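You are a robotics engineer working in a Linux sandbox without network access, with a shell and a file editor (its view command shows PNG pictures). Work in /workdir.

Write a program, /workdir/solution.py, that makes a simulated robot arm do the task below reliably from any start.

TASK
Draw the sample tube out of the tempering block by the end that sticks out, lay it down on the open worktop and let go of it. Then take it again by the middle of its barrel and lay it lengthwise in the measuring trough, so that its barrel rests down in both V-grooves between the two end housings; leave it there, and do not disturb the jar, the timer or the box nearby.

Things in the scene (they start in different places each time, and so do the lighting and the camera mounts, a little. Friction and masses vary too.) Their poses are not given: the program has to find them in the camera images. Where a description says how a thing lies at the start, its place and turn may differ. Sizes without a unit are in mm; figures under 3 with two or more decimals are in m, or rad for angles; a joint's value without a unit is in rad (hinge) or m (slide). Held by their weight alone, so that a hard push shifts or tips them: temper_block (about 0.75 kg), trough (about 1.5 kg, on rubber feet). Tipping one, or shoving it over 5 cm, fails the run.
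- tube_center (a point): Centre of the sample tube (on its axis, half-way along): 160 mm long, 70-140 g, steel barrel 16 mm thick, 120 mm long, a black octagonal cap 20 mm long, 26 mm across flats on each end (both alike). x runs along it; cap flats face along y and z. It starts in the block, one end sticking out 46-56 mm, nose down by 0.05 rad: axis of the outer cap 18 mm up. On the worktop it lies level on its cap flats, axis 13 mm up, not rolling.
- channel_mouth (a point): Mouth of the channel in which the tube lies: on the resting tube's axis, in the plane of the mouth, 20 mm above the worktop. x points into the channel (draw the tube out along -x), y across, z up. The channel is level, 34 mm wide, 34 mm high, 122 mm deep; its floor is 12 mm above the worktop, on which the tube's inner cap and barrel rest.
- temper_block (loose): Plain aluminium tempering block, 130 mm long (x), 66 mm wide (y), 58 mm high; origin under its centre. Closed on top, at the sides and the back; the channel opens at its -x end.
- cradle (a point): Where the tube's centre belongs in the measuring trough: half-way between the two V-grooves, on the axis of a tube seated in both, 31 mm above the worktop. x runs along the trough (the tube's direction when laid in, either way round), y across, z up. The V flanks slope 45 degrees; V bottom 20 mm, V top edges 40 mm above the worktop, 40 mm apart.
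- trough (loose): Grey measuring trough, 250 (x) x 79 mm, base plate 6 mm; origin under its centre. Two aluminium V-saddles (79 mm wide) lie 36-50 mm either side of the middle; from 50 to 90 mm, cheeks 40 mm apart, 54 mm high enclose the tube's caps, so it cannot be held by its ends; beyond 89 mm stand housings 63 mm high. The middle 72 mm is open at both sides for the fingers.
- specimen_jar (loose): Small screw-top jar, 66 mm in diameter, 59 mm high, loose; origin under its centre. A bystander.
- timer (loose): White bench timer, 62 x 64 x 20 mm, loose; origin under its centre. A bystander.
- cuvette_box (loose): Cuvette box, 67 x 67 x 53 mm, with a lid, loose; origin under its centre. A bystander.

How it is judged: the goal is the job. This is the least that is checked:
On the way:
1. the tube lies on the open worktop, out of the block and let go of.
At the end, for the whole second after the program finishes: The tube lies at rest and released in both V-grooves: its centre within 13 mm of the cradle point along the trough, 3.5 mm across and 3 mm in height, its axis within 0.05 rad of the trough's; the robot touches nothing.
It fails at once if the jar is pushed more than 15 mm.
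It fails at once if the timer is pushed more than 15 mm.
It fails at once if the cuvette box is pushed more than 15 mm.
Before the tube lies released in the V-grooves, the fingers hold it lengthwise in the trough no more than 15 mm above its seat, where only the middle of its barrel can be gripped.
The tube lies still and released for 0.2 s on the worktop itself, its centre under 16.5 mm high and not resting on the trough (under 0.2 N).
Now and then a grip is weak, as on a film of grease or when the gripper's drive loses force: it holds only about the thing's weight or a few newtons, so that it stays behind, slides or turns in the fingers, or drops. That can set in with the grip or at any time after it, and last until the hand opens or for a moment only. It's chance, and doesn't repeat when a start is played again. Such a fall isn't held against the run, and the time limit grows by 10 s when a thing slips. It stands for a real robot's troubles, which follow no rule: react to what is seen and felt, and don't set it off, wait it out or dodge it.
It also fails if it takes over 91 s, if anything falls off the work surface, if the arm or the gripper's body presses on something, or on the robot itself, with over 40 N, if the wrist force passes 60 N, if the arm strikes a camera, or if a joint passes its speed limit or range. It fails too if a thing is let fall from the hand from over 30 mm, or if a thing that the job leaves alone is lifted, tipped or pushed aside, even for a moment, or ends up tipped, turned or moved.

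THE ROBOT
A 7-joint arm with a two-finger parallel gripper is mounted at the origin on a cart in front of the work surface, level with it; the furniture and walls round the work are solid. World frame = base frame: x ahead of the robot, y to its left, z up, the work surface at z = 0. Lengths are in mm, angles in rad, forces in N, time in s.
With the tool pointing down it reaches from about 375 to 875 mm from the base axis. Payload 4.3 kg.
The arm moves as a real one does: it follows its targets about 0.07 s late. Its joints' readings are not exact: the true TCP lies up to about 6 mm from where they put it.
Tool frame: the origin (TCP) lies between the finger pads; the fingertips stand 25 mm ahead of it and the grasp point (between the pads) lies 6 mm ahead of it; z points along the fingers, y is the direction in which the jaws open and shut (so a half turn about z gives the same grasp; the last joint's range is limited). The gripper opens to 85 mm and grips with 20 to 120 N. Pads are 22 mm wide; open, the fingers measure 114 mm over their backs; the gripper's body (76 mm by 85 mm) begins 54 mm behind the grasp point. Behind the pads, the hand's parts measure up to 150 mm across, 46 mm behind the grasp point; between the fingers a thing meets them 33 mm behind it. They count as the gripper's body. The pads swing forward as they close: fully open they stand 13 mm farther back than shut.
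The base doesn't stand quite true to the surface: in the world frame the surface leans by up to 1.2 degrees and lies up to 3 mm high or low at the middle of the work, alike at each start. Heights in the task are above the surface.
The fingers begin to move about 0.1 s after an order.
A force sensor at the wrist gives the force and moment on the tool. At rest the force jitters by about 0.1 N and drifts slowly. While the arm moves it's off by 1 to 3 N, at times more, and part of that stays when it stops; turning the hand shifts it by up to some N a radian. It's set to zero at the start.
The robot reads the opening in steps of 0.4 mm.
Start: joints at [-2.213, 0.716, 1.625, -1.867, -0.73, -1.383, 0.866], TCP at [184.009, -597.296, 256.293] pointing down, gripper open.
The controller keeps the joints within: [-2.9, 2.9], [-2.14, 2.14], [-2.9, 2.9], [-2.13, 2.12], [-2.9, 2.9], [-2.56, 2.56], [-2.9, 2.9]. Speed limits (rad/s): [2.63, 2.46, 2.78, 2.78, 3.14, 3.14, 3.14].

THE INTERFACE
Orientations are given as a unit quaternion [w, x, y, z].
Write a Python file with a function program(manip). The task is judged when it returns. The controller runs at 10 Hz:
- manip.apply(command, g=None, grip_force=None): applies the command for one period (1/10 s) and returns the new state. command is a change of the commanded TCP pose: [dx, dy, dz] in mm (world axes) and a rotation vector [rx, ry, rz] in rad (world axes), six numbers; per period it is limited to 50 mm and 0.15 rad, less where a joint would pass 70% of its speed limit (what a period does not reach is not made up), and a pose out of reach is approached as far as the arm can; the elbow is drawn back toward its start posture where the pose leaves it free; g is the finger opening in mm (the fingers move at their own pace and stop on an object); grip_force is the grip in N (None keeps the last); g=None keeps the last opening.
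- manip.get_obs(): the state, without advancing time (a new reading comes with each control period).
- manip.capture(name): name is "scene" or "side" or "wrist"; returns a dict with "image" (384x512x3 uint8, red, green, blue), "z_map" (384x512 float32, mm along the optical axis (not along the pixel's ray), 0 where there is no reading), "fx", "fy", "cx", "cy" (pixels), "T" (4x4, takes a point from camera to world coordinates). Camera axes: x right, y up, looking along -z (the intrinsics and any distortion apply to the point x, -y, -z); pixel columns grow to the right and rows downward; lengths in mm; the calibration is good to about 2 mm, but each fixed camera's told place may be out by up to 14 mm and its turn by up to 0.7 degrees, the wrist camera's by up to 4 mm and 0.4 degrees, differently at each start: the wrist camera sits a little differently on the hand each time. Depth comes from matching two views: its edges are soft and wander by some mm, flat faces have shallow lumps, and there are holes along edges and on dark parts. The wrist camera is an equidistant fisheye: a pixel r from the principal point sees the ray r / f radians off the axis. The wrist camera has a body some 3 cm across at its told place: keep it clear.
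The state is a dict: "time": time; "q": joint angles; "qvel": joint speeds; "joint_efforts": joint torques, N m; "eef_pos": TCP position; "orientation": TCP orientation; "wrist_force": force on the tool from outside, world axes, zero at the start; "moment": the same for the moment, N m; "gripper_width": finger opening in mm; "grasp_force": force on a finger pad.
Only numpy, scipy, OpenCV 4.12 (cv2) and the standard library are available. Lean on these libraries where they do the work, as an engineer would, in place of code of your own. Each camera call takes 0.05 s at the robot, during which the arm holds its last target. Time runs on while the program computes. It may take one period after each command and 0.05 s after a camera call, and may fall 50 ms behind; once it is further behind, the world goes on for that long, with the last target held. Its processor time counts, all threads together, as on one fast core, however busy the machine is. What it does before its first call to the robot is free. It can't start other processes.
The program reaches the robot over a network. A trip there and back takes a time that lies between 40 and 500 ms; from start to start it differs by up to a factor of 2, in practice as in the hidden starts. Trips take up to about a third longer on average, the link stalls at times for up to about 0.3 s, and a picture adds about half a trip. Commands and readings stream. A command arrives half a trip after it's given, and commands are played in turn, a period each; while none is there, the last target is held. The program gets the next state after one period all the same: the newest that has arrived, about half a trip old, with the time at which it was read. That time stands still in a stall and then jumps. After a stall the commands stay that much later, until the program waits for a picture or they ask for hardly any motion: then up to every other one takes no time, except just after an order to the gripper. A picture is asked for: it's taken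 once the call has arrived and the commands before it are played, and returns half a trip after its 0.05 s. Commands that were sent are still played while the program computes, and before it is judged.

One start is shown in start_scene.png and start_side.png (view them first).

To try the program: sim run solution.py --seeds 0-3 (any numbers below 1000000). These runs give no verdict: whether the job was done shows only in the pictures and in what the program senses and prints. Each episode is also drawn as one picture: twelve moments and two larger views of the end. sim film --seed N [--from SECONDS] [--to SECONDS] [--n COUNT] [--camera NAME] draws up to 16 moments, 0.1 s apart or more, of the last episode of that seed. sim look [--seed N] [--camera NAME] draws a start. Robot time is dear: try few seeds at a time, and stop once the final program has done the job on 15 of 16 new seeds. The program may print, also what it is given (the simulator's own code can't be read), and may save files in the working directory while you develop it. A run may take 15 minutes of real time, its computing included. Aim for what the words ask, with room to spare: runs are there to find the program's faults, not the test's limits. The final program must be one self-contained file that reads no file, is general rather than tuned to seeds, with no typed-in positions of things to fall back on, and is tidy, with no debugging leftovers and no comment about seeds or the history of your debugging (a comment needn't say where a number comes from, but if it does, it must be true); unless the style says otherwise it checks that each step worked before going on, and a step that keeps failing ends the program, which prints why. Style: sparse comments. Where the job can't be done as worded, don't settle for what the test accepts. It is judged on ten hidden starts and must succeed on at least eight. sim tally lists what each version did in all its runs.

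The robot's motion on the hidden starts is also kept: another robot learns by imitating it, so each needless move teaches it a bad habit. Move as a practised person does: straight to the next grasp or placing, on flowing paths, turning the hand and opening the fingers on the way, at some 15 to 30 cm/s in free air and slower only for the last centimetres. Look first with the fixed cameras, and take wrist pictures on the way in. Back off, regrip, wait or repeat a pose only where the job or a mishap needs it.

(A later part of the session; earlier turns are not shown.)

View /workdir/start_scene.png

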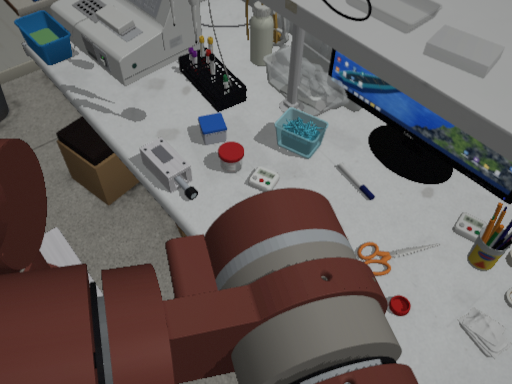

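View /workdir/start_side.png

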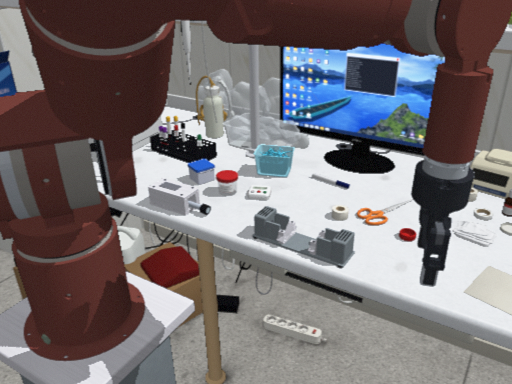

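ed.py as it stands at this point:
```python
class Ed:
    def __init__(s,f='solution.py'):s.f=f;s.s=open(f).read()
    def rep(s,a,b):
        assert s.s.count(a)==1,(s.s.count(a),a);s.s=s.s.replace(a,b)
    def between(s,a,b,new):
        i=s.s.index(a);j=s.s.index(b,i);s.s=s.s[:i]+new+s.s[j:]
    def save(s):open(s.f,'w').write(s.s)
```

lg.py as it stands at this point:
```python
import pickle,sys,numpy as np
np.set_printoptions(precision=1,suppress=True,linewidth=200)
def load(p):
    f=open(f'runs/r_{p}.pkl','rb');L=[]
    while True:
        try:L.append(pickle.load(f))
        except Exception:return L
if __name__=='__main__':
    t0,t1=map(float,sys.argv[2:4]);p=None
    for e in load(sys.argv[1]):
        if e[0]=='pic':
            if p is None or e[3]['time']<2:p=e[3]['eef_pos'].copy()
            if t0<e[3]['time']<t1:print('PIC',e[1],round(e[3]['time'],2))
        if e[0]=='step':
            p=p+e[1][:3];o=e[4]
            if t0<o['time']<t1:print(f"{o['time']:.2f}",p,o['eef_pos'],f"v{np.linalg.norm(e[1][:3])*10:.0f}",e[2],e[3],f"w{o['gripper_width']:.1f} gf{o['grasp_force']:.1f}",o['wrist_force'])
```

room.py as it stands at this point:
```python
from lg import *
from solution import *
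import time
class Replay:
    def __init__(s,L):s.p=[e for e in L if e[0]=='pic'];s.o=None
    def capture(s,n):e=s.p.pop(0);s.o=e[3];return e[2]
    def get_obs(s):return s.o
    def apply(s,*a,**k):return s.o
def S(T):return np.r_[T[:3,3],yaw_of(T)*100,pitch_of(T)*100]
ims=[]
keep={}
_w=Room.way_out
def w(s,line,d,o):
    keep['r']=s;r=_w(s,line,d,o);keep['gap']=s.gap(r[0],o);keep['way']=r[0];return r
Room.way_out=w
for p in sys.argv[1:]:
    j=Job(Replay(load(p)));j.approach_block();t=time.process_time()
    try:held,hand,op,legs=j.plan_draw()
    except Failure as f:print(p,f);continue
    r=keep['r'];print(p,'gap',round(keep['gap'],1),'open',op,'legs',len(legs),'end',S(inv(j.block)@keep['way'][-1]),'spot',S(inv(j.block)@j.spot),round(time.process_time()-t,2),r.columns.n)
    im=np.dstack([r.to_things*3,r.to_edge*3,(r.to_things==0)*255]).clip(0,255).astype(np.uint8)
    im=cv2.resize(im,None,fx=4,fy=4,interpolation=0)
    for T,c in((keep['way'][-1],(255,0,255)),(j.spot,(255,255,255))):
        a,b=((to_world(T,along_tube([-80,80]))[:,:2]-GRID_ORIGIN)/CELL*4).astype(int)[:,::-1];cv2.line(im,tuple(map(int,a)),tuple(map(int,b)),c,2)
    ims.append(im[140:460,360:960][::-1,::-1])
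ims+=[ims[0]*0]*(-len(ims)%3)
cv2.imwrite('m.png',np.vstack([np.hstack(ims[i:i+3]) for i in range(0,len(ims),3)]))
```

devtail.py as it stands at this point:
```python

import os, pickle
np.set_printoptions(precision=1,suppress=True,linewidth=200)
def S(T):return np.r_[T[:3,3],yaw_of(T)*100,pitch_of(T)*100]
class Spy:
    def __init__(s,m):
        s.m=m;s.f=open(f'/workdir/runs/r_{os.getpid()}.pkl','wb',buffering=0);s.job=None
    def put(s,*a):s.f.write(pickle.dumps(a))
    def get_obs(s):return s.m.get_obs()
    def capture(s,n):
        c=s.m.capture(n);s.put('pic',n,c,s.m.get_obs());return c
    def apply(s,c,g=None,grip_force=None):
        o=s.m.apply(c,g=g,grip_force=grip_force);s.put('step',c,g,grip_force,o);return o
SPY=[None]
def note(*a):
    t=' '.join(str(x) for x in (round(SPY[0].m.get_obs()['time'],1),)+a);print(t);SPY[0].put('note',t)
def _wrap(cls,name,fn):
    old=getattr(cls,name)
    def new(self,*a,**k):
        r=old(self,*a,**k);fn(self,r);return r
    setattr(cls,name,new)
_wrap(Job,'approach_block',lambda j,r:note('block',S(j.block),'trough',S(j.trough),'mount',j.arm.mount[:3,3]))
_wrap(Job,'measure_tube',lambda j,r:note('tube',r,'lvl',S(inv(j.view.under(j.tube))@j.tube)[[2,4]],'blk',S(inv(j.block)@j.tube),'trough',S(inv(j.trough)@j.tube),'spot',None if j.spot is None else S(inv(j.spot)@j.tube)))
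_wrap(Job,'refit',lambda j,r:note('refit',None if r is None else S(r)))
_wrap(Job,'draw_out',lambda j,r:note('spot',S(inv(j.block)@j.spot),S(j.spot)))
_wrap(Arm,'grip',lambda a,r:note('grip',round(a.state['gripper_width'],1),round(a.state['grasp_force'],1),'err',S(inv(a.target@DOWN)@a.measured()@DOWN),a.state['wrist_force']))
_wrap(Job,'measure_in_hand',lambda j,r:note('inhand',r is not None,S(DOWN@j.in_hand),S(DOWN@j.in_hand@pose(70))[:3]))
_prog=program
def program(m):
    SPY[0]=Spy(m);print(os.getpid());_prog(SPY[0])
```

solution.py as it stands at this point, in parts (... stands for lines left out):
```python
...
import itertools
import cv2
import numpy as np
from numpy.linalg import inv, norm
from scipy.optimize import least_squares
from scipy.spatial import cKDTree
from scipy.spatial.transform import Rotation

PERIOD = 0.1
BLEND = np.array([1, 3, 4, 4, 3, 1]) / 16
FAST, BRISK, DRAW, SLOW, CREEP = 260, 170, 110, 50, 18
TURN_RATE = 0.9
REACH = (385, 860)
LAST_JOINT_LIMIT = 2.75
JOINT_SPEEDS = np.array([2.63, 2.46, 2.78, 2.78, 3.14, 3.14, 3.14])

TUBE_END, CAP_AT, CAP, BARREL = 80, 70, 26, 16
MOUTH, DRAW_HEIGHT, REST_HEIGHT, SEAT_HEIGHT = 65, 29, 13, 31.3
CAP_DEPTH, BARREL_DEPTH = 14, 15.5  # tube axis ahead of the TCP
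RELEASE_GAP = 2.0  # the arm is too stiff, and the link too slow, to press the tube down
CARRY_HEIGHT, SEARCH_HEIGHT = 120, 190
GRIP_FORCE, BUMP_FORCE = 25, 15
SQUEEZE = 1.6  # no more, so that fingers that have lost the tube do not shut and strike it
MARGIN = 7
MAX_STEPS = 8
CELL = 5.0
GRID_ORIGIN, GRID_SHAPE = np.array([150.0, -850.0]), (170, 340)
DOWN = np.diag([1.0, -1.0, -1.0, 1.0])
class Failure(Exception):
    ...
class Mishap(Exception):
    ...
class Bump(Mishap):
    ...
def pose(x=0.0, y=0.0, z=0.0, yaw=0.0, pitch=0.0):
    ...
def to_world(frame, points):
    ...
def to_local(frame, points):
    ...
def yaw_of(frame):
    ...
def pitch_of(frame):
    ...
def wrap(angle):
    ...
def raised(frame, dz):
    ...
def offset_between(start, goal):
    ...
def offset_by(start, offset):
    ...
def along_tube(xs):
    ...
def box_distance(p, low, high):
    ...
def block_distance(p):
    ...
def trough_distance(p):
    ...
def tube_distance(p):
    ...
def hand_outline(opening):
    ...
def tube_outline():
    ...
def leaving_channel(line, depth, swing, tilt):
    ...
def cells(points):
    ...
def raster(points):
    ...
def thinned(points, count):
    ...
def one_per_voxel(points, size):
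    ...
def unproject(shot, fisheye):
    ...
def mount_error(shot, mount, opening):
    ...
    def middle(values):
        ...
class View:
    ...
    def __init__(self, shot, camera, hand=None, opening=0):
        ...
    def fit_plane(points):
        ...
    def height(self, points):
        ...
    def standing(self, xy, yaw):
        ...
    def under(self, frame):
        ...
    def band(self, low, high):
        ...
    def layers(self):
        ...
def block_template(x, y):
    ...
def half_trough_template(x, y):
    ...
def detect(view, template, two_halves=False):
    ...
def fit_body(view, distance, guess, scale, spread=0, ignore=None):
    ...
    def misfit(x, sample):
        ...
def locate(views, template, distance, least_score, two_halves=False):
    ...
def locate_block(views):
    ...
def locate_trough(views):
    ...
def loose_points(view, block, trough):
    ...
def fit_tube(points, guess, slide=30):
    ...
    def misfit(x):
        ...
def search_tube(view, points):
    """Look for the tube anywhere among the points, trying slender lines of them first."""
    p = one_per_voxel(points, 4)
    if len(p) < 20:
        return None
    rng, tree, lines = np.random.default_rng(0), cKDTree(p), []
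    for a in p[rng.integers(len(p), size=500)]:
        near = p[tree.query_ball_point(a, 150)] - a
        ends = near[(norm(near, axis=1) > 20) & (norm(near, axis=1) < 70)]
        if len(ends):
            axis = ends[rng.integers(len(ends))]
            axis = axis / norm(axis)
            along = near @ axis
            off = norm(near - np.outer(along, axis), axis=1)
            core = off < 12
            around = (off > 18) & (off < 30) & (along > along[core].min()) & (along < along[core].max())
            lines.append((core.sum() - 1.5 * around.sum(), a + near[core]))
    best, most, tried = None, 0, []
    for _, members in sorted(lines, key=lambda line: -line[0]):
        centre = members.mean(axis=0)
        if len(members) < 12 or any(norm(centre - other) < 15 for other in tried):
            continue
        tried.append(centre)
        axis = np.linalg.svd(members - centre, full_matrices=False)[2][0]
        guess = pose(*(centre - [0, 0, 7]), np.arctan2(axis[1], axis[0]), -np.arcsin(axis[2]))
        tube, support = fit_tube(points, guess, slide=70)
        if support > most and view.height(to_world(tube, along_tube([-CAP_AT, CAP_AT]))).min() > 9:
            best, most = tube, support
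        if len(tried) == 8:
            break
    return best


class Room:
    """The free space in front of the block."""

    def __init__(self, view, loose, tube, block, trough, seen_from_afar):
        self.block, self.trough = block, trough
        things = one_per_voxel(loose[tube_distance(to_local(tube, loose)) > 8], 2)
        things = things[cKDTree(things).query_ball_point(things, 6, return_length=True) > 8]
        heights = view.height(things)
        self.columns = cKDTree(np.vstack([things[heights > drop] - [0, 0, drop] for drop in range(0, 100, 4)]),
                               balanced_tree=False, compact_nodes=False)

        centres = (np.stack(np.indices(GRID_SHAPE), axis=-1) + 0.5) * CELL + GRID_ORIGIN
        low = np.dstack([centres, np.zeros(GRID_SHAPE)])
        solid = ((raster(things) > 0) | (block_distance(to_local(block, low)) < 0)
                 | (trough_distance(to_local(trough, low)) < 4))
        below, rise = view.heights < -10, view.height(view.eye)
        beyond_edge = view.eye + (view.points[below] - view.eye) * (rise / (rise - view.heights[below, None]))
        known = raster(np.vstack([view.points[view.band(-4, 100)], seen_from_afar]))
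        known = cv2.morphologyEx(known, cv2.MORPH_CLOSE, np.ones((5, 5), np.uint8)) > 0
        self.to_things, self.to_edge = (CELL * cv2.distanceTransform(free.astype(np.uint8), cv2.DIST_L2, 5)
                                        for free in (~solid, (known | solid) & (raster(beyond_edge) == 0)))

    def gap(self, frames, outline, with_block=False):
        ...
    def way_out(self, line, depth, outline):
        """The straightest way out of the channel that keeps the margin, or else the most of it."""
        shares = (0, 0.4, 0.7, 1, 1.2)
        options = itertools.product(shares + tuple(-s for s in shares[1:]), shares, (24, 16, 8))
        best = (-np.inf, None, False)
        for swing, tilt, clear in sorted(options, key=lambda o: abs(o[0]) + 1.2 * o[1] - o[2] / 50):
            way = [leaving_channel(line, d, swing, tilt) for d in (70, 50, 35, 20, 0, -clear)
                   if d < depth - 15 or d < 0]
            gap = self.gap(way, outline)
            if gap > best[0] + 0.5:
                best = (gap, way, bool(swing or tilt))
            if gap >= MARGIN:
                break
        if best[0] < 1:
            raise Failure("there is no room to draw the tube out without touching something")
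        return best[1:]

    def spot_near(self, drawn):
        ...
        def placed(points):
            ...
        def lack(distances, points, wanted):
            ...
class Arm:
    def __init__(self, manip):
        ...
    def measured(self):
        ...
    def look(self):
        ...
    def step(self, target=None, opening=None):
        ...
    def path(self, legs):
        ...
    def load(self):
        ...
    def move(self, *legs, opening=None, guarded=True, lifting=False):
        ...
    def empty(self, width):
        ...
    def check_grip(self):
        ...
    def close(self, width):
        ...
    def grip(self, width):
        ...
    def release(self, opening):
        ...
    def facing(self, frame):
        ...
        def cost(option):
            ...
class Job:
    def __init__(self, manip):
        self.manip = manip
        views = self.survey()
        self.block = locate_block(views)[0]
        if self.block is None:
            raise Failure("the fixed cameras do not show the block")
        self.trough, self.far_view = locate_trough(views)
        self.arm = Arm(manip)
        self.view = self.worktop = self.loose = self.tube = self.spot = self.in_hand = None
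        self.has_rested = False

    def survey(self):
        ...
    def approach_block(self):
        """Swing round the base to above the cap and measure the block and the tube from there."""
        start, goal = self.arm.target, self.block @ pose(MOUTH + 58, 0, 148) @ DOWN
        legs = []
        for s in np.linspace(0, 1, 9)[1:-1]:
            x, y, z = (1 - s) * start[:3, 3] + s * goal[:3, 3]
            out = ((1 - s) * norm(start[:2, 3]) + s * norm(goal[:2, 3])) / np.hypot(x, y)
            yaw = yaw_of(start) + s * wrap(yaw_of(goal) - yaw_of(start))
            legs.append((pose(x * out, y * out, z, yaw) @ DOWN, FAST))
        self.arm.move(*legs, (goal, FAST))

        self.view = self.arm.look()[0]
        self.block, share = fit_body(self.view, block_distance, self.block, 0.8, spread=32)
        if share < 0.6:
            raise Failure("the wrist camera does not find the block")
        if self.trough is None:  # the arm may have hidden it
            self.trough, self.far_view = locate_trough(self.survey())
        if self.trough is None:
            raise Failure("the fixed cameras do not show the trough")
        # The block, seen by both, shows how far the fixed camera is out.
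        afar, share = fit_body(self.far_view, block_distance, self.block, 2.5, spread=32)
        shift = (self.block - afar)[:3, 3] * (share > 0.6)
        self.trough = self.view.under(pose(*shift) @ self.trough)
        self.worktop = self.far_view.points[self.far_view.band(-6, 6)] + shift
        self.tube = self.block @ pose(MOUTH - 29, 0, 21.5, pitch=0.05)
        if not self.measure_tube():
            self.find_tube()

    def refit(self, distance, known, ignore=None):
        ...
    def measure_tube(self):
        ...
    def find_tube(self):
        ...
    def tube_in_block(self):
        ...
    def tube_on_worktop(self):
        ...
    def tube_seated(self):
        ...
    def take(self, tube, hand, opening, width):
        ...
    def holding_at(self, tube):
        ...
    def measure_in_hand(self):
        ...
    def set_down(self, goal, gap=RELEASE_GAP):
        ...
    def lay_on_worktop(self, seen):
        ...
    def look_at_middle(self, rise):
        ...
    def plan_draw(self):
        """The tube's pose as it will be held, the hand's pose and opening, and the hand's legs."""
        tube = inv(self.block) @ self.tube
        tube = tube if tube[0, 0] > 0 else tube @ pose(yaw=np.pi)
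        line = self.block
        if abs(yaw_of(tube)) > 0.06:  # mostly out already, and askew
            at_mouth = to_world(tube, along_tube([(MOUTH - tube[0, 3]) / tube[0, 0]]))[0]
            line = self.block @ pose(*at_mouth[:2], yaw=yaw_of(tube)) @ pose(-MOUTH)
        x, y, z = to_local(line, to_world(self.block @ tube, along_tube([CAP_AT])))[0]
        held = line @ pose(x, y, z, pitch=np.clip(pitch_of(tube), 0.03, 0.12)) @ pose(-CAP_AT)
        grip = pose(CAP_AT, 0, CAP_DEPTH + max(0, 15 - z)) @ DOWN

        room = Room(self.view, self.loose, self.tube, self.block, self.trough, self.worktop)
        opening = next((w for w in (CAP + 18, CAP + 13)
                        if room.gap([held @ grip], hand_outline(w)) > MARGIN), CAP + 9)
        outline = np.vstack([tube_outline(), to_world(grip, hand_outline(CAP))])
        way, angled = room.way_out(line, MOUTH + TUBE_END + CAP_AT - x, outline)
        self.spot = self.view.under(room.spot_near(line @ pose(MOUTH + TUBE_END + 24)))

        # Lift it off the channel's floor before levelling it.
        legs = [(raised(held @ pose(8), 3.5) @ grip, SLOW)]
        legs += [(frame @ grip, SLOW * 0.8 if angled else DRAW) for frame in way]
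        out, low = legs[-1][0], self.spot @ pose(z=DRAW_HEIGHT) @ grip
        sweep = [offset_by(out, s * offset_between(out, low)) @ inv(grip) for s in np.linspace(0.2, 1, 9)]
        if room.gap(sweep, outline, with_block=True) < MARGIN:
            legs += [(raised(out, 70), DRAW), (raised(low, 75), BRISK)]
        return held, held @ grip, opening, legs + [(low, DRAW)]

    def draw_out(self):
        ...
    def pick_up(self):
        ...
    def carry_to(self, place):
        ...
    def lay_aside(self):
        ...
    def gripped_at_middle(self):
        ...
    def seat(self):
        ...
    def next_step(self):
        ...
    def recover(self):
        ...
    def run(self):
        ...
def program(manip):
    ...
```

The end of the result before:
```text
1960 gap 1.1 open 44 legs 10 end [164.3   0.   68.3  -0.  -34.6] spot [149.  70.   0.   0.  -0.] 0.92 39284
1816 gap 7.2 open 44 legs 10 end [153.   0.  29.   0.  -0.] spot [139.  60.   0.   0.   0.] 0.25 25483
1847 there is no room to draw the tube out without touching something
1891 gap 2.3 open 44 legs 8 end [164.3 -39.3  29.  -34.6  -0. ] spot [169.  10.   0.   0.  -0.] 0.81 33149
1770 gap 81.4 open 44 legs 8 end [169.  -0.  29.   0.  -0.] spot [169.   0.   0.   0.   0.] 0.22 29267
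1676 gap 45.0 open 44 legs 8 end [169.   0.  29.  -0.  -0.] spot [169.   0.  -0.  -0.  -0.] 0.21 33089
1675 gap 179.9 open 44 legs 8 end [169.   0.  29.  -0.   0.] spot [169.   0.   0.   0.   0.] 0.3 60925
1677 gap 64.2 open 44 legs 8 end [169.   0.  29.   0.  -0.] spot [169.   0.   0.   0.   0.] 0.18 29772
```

```bash
cd /workdir; cat > dbg.py <<'E'
exec(open('room.py').read().split('for p in sys.argv')[0])
for p in (1847,1891,1960,1770,1676,1677,1675,1816):
    j=Job(Replay(load(p)));j.approach_block()
    q=to_local(j.block,j.loose[tube_distance(to_local(j.tube,j.loose))>8]);m=(q[:,0]<175)&(q[:,0]>-80)&(abs(q[:,1])<60)
    print(p,m.sum(),np.c_[q[m],block_distance(q[m])][::max(1,m.sum()//8)].round().tolist())
E
python dbg.py
```

```text
1847 44 [[20.0, -2.0, 61.0, 3.0], [17.0, -6.0, 62.0, 4.0], [15.0, -9.0, 61.0, 3.0], [12.0, -4.0, 61.0, 3.0], [12.0, 8.0, 61.0, 3.0], [11.0, 3.0, 61.0, 3.0], [9.0, 1.0, 62.0, 4.0], [7.0, -10.0, 61.0, 3.0], [5.0, -9.0, 62.0, 4.0]]
1891 78 [[20.0, -9.0, 61.0, 3.0], [11.0, -7.0, 61.0, 3.0], [4.0, 9.0, 61.0, 3.0], [1.0, -8.0, 62.0, 4.0], [-8.0, 10.0, 61.0, 3.0], [-14.0, -2.0, 61.0, 3.0], [-17.0, -14.0, 61.0, 3.0], [-22.0, 13.0, 61.0, 3.0], [-26.0, -0.0, 61.0, 3.0]]
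1960 41 [[20.0, 9.0, 61.0, 3.0], [14.0, -14.0, 61.0, 3.0], [9.0, 6.0, 61.0, 3.0], [5.0, -8.0, 61.0, 3.0], [4.0, -10.0, 61.0, 3.0], [-3.0, 1.0, 61.0, 3.0], [-8.0, -11.0, 61.0, 3.0], [11.0, -4.0, 62.0, 4.0], [-9.0, -0.0, 62.0, 4.0]]
1770 22 [[20.0, -5.0, 61.0, 3.0], [16.0, -11.0, 61.0, 3.0], [15.0, -5.0, 61.0, 3.0], [15.0, 10.0, 61.0, 3.0], [13.0, 10.0, 61.0, 3.0], [12.0, 3.0, 61.0, 3.0], [11.0, 9.0, 61.0, 3.0], [9.0, 4.0, 61.0, 3.0], [5.0, -10.0, 61.0, 3.0], [6.0, 9.0, 61.0, 3.0], [-2.0, -7.0, 61.0, 3.0]]
1676 19 [[19.0, -6.0, 61.0, 3.0], [6.0, 8.0, 61.0, 3.0], [4.0, 4.0, 61.0, 3.0], [0.0, 3.0, 61.0, 3.0], [-13.0, 9.0, 62.0, 4.0], [-17.0, 9.0, 62.0, 4.0], [-19.0, 4.0, 61.0, 3.0], [-16.0, -25.0, 63.0, 5.0], [-21.0, -7.0, 62.0, 4.0], [-22.0, -8.0, 62.0, 4.0]]
1677 24 [[16.0, 5.0, 61.0, 3.0], [7.0, 0.0, 61.0, 3.0], [-2.0, -4.0, 61.0, 3.0], [-14.0, -10.0, 61.0, 3.0], [-22.0, -12.0, 61.0, 3.0], [15.0, -6.0, 61.0, 3.0], [9.0, 3.0, 62.0, 4.0], [-0.0, -7.0, 62.0, 4.0]]
1675 19 [[18.0, -8.0, 61.0, 3.0], [13.0, 2.0, 61.0, 3.0], [15.0, 10.0, 61.0, 3.0], [3.0, -10.0, 61.0, 3.0], [-5.0, 10.0, 61.0, 3.0], [-10.0, -0.0, 61.0, 3.0], [-12.0, -2.0, 61.0, 3.0], [-11.0, 4.0, 61.0, 3.0], [-11.0, 9.0, 61.0, 3.0], [19.0, 3.0, 62.0, 4.0]]
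1816 25 [[8.0, 14.0, 61.0, 3.0], [5.0, -0.0, 61.0, 3.0], [5.0, -10.0, 61.0, 3.0], [19.0, 1.0, 61.0, 3.0], [16.0, 3.0, 61.0, 3.0], [14.0, -13.0, 61.0, 3.0], [2.0, 11.0, 62.0, 4.0], [2.0, -8.0, 61.0, 3.0], [-1.0, -12.0, 64.0, 6.0]]
```

```bash
cd /workdir; python - <<'E'
from ed import Ed
e=Ed()
e.rep("""        things = one_per_voxel(loose[tube_distance(to_local(tube, loose)) > 8], 2)
""","""        apart = np.minimum(tube_distance(to_local(tube, loose)), block_distance(to_local(block, loose)))
        things = one_per_voxel(loose[apart > 9], 2)
""")
e.save()
E
OMP_NUM_THREADS=1 OPENBLAS_NUM_THREADS=1 python room.py 1960 1816 1847 1891 1770 1676 1675 1677
```

View /workdir/m.png

```text
1960 gap 7.0 open 44 legs 10 end [161.1  31.8  68.3  29.1 -34.6] spot [149.  70.   0.   0.  -0.] 0.71 39236
1816 gap 7.2 open 44 legs 10 end [153.   0.  29.   0.  -0.] spot [139.  60.   0.   0.   0.] 0.15 25483
1847 gap 69.1 open 44 legs 8 end [169.  -0.  29.   0.  -0.] spot [169.  20.  -0.   0.   0.] 0.16 31580
1891 gap 60.3 open 44 legs 8 end [169.  -0.  29.  -0.  -0.] spot [169.  10.   0.   0.  -0.] 0.17 32925
1770 gap 81.4 open 44 legs 8 end [169.  -0.  29.   0.  -0.] spot [169.   0.   0.   0.   0.] 0.13 29267
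1676 gap 45.0 open 44 legs 8 end [169.   0.  29.  -0.  -0.] spot [169.   0.  -0.  -0.  -0.] 0.19 33089
1675 gap 179.9 open 44 legs 8 end [169.   0.  29.  -0.   0.] spot [169.   0.   0.   0.   0.] 0.19 60925
1677 gap 64.2 open 44 legs 8 end [169.   0.  29.   0.  -0.] spot [169.   0.   0.   0.   0.] 0.14 29772
```

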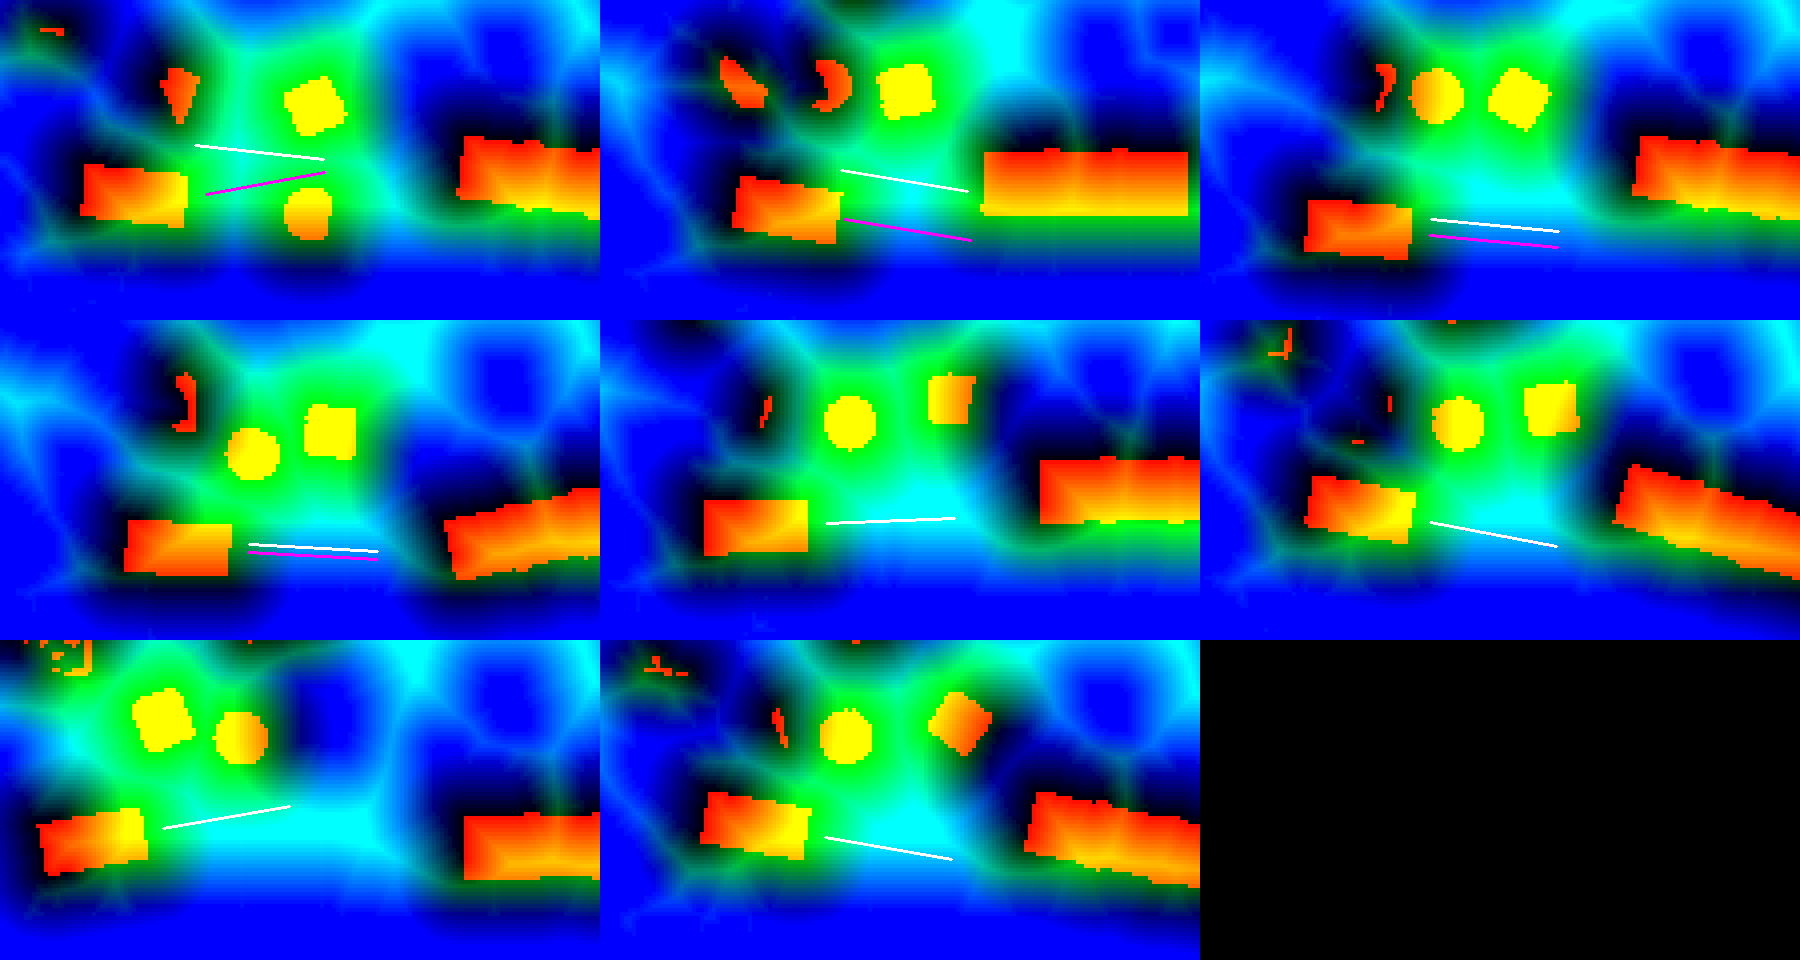

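```bash
cd /workdir; python - <<'E'
from ed import Ed
e=Ed()
e.rep('''best = (-np.inf, None, False)''','''most, best = -np.inf, None''')
e.rep('''            if gap > best[0] + 0.5:
                best = (gap, way, bool(swing or tilt))
''','''            if gap > most + 0.5:
                speeds = [CAREFUL if swing or tilt else DRAW] * len(way)
                speeds[-1] = speeds[-1] if clear > 20 else CAREFUL
                most, best = gap, list(zip(way, speeds))
''')
e.rep("if best[0] < 1:","if most < 1:")
e.rep("return best[1:]","return best")
e.rep('''"""The straightest way out of the channel that keeps the margin, or else the most of it."""''','''"""The tube's legs on the straightest way out that keeps the margin, or else most of it."""''')
e.rep("way, angled = room.way_out","way = room.way_out")
e.rep("""        legs = [(raised(held @ pose(8), 3.5) @ grip, SLOW)]
        legs += [(frame @ grip, SLOW * 0.8 if angled else DRAW) for frame in way]
""","""        legs = [(frame @ grip, speed) for frame, speed in [(raised(held @ pose(8), 3.5), SLOW)] + way]
""")
e.rep("FAST, BRISK, DRAW, SLOW, CREEP = 260, 170, 110, 50, 18","FAST, BRISK, DRAW, SLOW, CAREFUL, CREEP = 260, 170, 110, 50, 40, 18")
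e.rep("def __init__(self, view, loose, tube, block, trough, seen_from_afar):\n        self.block, self.trough = block, trough\n",
"def __init__(self, view, loose, afar, tube, block, trough):\n        self.block, self.trough = block, trough\n        far_worktop, far_things = afar\n")
e.rep("""        below, rise =""","""        in_view = cv2.dilate(raster(view.points[view.band(-4, 100)]), None)
        solid |= (raster(far_things) > in_view) & (block_distance(to_local(block, low)) > 60)
        below, rise =""")
e.rep("seen_from_afar]))","far_worktop]))")
e.rep("Room(self.view, self.loose, self.tube, self.block, self.trough, self.worktop)","Room(self.view, self.loose, self.afar, self.tube, self.block, self.trough)")
e.rep("""        afar, share = fit_body(self.far_view, block_distance, self.block, 2.5, spread=32)
        shift = (self.block - afar)[:3, 3] * (share > 0.6)
""","""        far = self.far_view
        far_block, share = fit_body(far, block_distance, self.block, 2.5, spread=32)
        shift = (self.block - far_block)[:3, 3] * (share > 0.6)
""")
e.rep("self.worktop = self.far_view.points[self.far_view.band(-6, 6)] + shift","self.afar = [far.points[mask] + shift for mask in (far.band(-6, 6), far.band(14, 100) & far.smooth)]")
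e.rep("self.view = self.worktop =","self.view = self.afar =")
e.save()
t=Ed('devtail.py')
t.rep("_prog(SPY[0])","_prog(SPY[0]);SPY[0].capture('scene');SPY[0].capture('side')")
t.rep("_prog=program","_wrap(Job,'plan_draw',lambda j,r:note('plan open',r[2],'legs',len(r[3]),[s for _,s in r[3]],S(inv(j.block)@r[3][6][0]@DOWN) if len(r[3])>6 else ''))\n_prog=program")
t.save()
r=Ed('room.py');r.rep("keep['gap']=s.gap(r[0],o);keep['way']=r[0]","keep['way']=[f for f,_ in r];keep['gap']=s.gap(keep['way'],o)");r.save()
E
OMP_NUM_THREADS=1 python room.py 1960 1816 1847 1891 1770 1676 1675 1677
cat > ba.py <<'E'
from lg import *
import cv2
R=[]
for p in sys.argv[1:]:
    P=[e[2]['image'][...,::-1] for e in load(p) if e[0]=='pic' and e[1]!='wrist']
    r=[]
    for a,b,sl in((P[0],P[-2],np.s_[80:280,110:340]),(P[1],P[-1],np.s_[120:320,120:400])):
        ga,gb=(cv2.cvtColor(np.ascontiguousarray(x[sl]),cv2.COLOR_BGR2GRAY) for x in(a,b))
        r.append(cv2.resize(np.dstack([gb,gb,ga]),None,fx=1.8,fy=1.8))
    R.append(np.hstack(r))
R+=[R[0]*0]*(len(R)%2)
cv2.imwrite('m.png',np.vstack([np.hstack(R[i:i+2]) for i in range(0,len(R),2)]))
E
cat solution.py devtail.py > dev.py; sim run dev.py --seeds 7; sim run dev.py --seeds 45; sim run dev.py --seeds 66;  sim run dev.py --seeds 4; python ba.py $(ls -tr runs | tail -4 | sed 's/r_//;s/.pkl//')
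```

View /workdir/m.png

```text
1960 gap 7.0 open 44 legs 10 end [161.1  31.8  68.3  29.1 -34.6] spot [149.  70.   0.   0.  -0.] 0.7 39236
1816 gap 7.2 open 44 legs 10 end [153.   0.  29.   0.  -0.] spot [139.  60.   0.   0.   0.] 0.17 25483
1847 gap 69.1 open 44 legs 8 end [169.  -0.  29.   0.  -0.] spot [169.  20.  -0.   0.   0.] 0.23 31580
1891 gap 60.3 open 44 legs 8 end [169.  -0.  29.  -0.  -0.] spot [169.  10.   0.   0.  -0.] 0.27 32925
1770 gap 81.4 open 44 legs 8 end [169.  -0.  29.   0.  -0.] spot [169.   0.   0.   0.   0.] 0.17 29267
1676 gap 45.0 open 44 legs 8 end [169.   0.  29.  -0.  -0.] spot [169.   0.  -0.  -0.  -0.] 0.18 33089
1675 gap 179.9 open 44 legs 8 end [169.   0.  29.  -0.   0.] spot [169.   0.   0.   0.   0.] 0.22 60925
1677 gap 64.2 open 44 legs 8 end [169.   0.  29.   0.  -0.] spot [169.   0.   0.   0.   0.] 0.2 29772
seed 7: stopped at 16.15 s: the force at the wrist passed 60 N (16.15 s, 1.32 s of it while the program computed)
  peaks (forces smoothed over 0.04 s; joint_speed as a share of its limit): {'wrist_N': 72.38, 'joint_speed': 0.38}
  printed:
    2967
    6.2 tube True lvl [21.1  4.9] blk [38.7 -1.6 21.1  0.9  4.9] trough [ 489.4   90.    21.1 -311.6    4.9] spot None
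    6.2 block [ 480.4  181.3   -1.7 -168.4   -0.7] trough [ 500.3 -353.9    1.5  144.1    0.7] mount [  75.9    4.8 -116.9]
    6.4 plan open 44 legs 10 [50, 40, 40, 40, 40, 40, 40, 110, 170, 110] [220.4 -59.5  95.7 -34.6 -29.1]
    8.4 grip 25.6 21.4 err [-0.1  1.  -0.  -0.   0. ] [ 0.4 -0.5  0.3]
    15.4 inhand True [-69.   -1.1 -14.8   1.6  -0. ] [  1.    0.1 -14.7]
seed 7 drawn, picture: /workdir/pics/film_22_7.png
1 run
seed 45: ran (26.12 s, 0.78 s of it while the program computed)
  peaks (forces smoothed over 0.04 s; joint_speed as a share of its limit): {'wrist_N': 8.77, 'joint_speed': 0.36}
  printed:
    2986
    5.9 tube True lvl [21.5  5.7] blk [36.5 -2.1 21.5  0.6  5.7] trough [499.5 -84.2  21.5 305.9   5.7] spot None
    5.9 block [ 465.8  206.9   -2.1 -144.8   -0.9] trough [ 490.7 -335.6    3.   178.2    0.7] mount [  78.    4. -119.]
    6.0 plan open 44 legs 8 [50, 40, 40, 40, 40, 40, 40, 110] [237.9 -22.   43.  -11.9   0. ]
    8.1 grip 25.6 21.7 err [ 0.2  0.4 -0.3 -0.  -0. ] [-0.1  0.2  0.8]
    12.5 inhand True [-69.5  -0.2 -15.1   0.3  -1. ] [  0.4   0.  -14.3]
    14.0 spot [169. -30.   0.   0.  -0.] [ 456.7   35.5   -0.3 -144.8   -0.9]
    15.6 tube True lvl [13.1 -0. ] blk [169.3 -29.8  13.5   0.3  -0.1] trough [369.6 -44.8  13.5 305.6  -0.1] spot [ 0.3  0.2 13.5  0.3 -0.1]
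    17.3 grip 15.0 24.2 err [ 0.   0.7 -0.1  0.   0. ] [-2.   1.5  8.2]
    20.3 inhand True [ -1.7  -0.  -16.3  -0.   -0.2] [ 68.3  -0.  -16.2]
    20.4 refit [ 478.5 -337.2    3.  -137.1   -1.3]
    23.9 tube True lvl [31.8  0. ] blk [543.  -53.7  31.4   7.7  -0.4] trough [ 1.7  0.1 31.5 -0.   0.1] spot [374.  -23.7  31.4   7.6  -0.4]
    Done: the tube lies in both V-grooves.
seed 45 drawn, picture: /workdir/pics/film_23_45.png
1 run
seed 66: ran (27.25 s, 0.86 s of it while the program computed)
  peaks (forces smoothed over 0.04 s; joint_speed as a share of its limit): {'wrist_N': 8.89, 'joint_speed': 0.48}
  printed:
    3006
    5.6 tube True lvl [21.4  5.4] blk [36.6 -0.4 21.4 -1.1  5.4] trough [367.8  57.1  21.4 313.7   5.4] spot None
    5.6 block [ 447.1  157.9   -0.3 -152.    -1.1] trough [ 522.1 -243.6    3.9  161.5    1.1] mount [  75.4    6.9 -119.1]
    5.7 plan open 44 legs 8 [50, 110, 110, 110, 110, 110, 110, 110] [239.  -0.  43.   0.  -0.]
    7.7 grip 25.2 25.7 err [-0.1  1.6 -0.   0.   0. ] [ 0.9 -0.2  1.4]
    10.2 inhand True [-69.5  -0.6 -15.7   0.8  -0.6] [  0.5  -0.  -15.2]
    11.7 spot [169.   0.   0.   0.   0.] [ 455.7  -10.9    1.6 -152.    -1.1]
    13.3 tube True lvl [12.9 -0.2] blk [168.9   0.3  12.8   1.1  -0.2] trough [ 235.6   55.6   12.8 -312.4   -0.2] spot [-0.1  0.3 12.8  1.1 -0.2]
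    15.0 grip 15.0 23.9 err [ 0.1  0.6 -0.1 -0.  -0. ] [-1.3  0.3  7.9]
    15.2 s: the grip has gone too weak to lift the tube
    17.2 refit [ 447.   157.7   -0.5 -152.6   -1.2]
    17.2 refit None
    17.2 tube True lvl [13. -0.] blk [169.    0.8  13.    1.6  -0. ] trough [-235.2  -56.2   12.9    1.6   -0.1] spot [ 0.2 -0.3 12.9  1.  -0.1]
    19.1 grip 15.0 24.0 err [ 0.1  0.5 -0.3  0.  -0. ] [-0.7  0.6  8.7]
    21.5 inhand True [ -2.    0.  -16.4   0.   -0.2] [ 68.    0.  -16.2]
    21.6 refit [ 514.8 -243.3    2.9 -155.2   -1.5]
    25.0 tube True lvl [31.6 -0. ] blk [405.5  49.9  30.1  -3.   -0.3] trough [ 1.9  0.1 31.2 -0.4  0. ] spot [237.   47.4  30.2  -3.6  -0.4]
    Done: the tube lies in both V-grooves.
seed 66 drawn, picture: /workdir/pics/film_24_66.png
1 run
seed 4: ran (24.87 s, 0.79 s of it while the program computed)
  peaks (forces smoothed over 0.04 s; joint_speed as a share of its limit): {'wrist_N': 8.15, 'joint_speed': 0.56}
  printed:
    3029
    5.5 tube True lvl [21.5  5.4] blk [35.2  1.2 21.5 -0.9  5.4] trough [338.1  38.9  21.5 297.2   5.4] spot None
    5.5 block [ 461.8  116.5    0.2 -173.3   -1. ] trough [ 495.5 -256.6    3.5  156.9    0.9] mount [  74.9    3.6 -121. ]
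    5.6 plan open 44 legs 10 [50, 110, 110, 110, 110, 110, 40, 110, 170, 110] [223.   0.  43.   0.  -0.]
    7.8 grip 25.2 25.8 err [-0.2  0.9 -0.1  0.   0. ] [0.8 0.4 1.1]
    11.8 inhand True [-68.4   0.2 -22.9  -0.4 -10. ] [  1.3  -0.1 -15.9]
    13.4 spot [139.  70.   0.   0.   0.] [ 508.5  -32.     1.3 -173.3   -1. ]
    15.1 tube True lvl [12.8 -0.2] blk [139.2  71.   12.4   0.1  -0.3] trough [224.3 -13.5  12.4 298.3  -0.3] spot [ 0.2  1.  12.4  0.1 -0.3]
    16.8 grip 15.0 24.0 err [ 0.6  0.4 -0.1 -0.  -0.1] [-1.   2.8  8.7]
    19.1 inhand True [ -2.4   0.1 -16.3   0.2   0.1] [ 67.6   0.3 -16.4]
    19.1 refit [ 492.3 -259.2    3.1 -158.1   -1.3]
    22.6 tube True lvl [31.6  0.1] blk [366.3  90.7  30.9  15.1  -0.3] trough [ 0.6 -0.1 31.4 -0.1  0.1] spot [227.3  20.7  30.9  15.1  -0.3]
    Done: the tube lies in both V-grooves.
seed 4 drawn, picture: /workdir/pics/film_25_4.png
1 run
```

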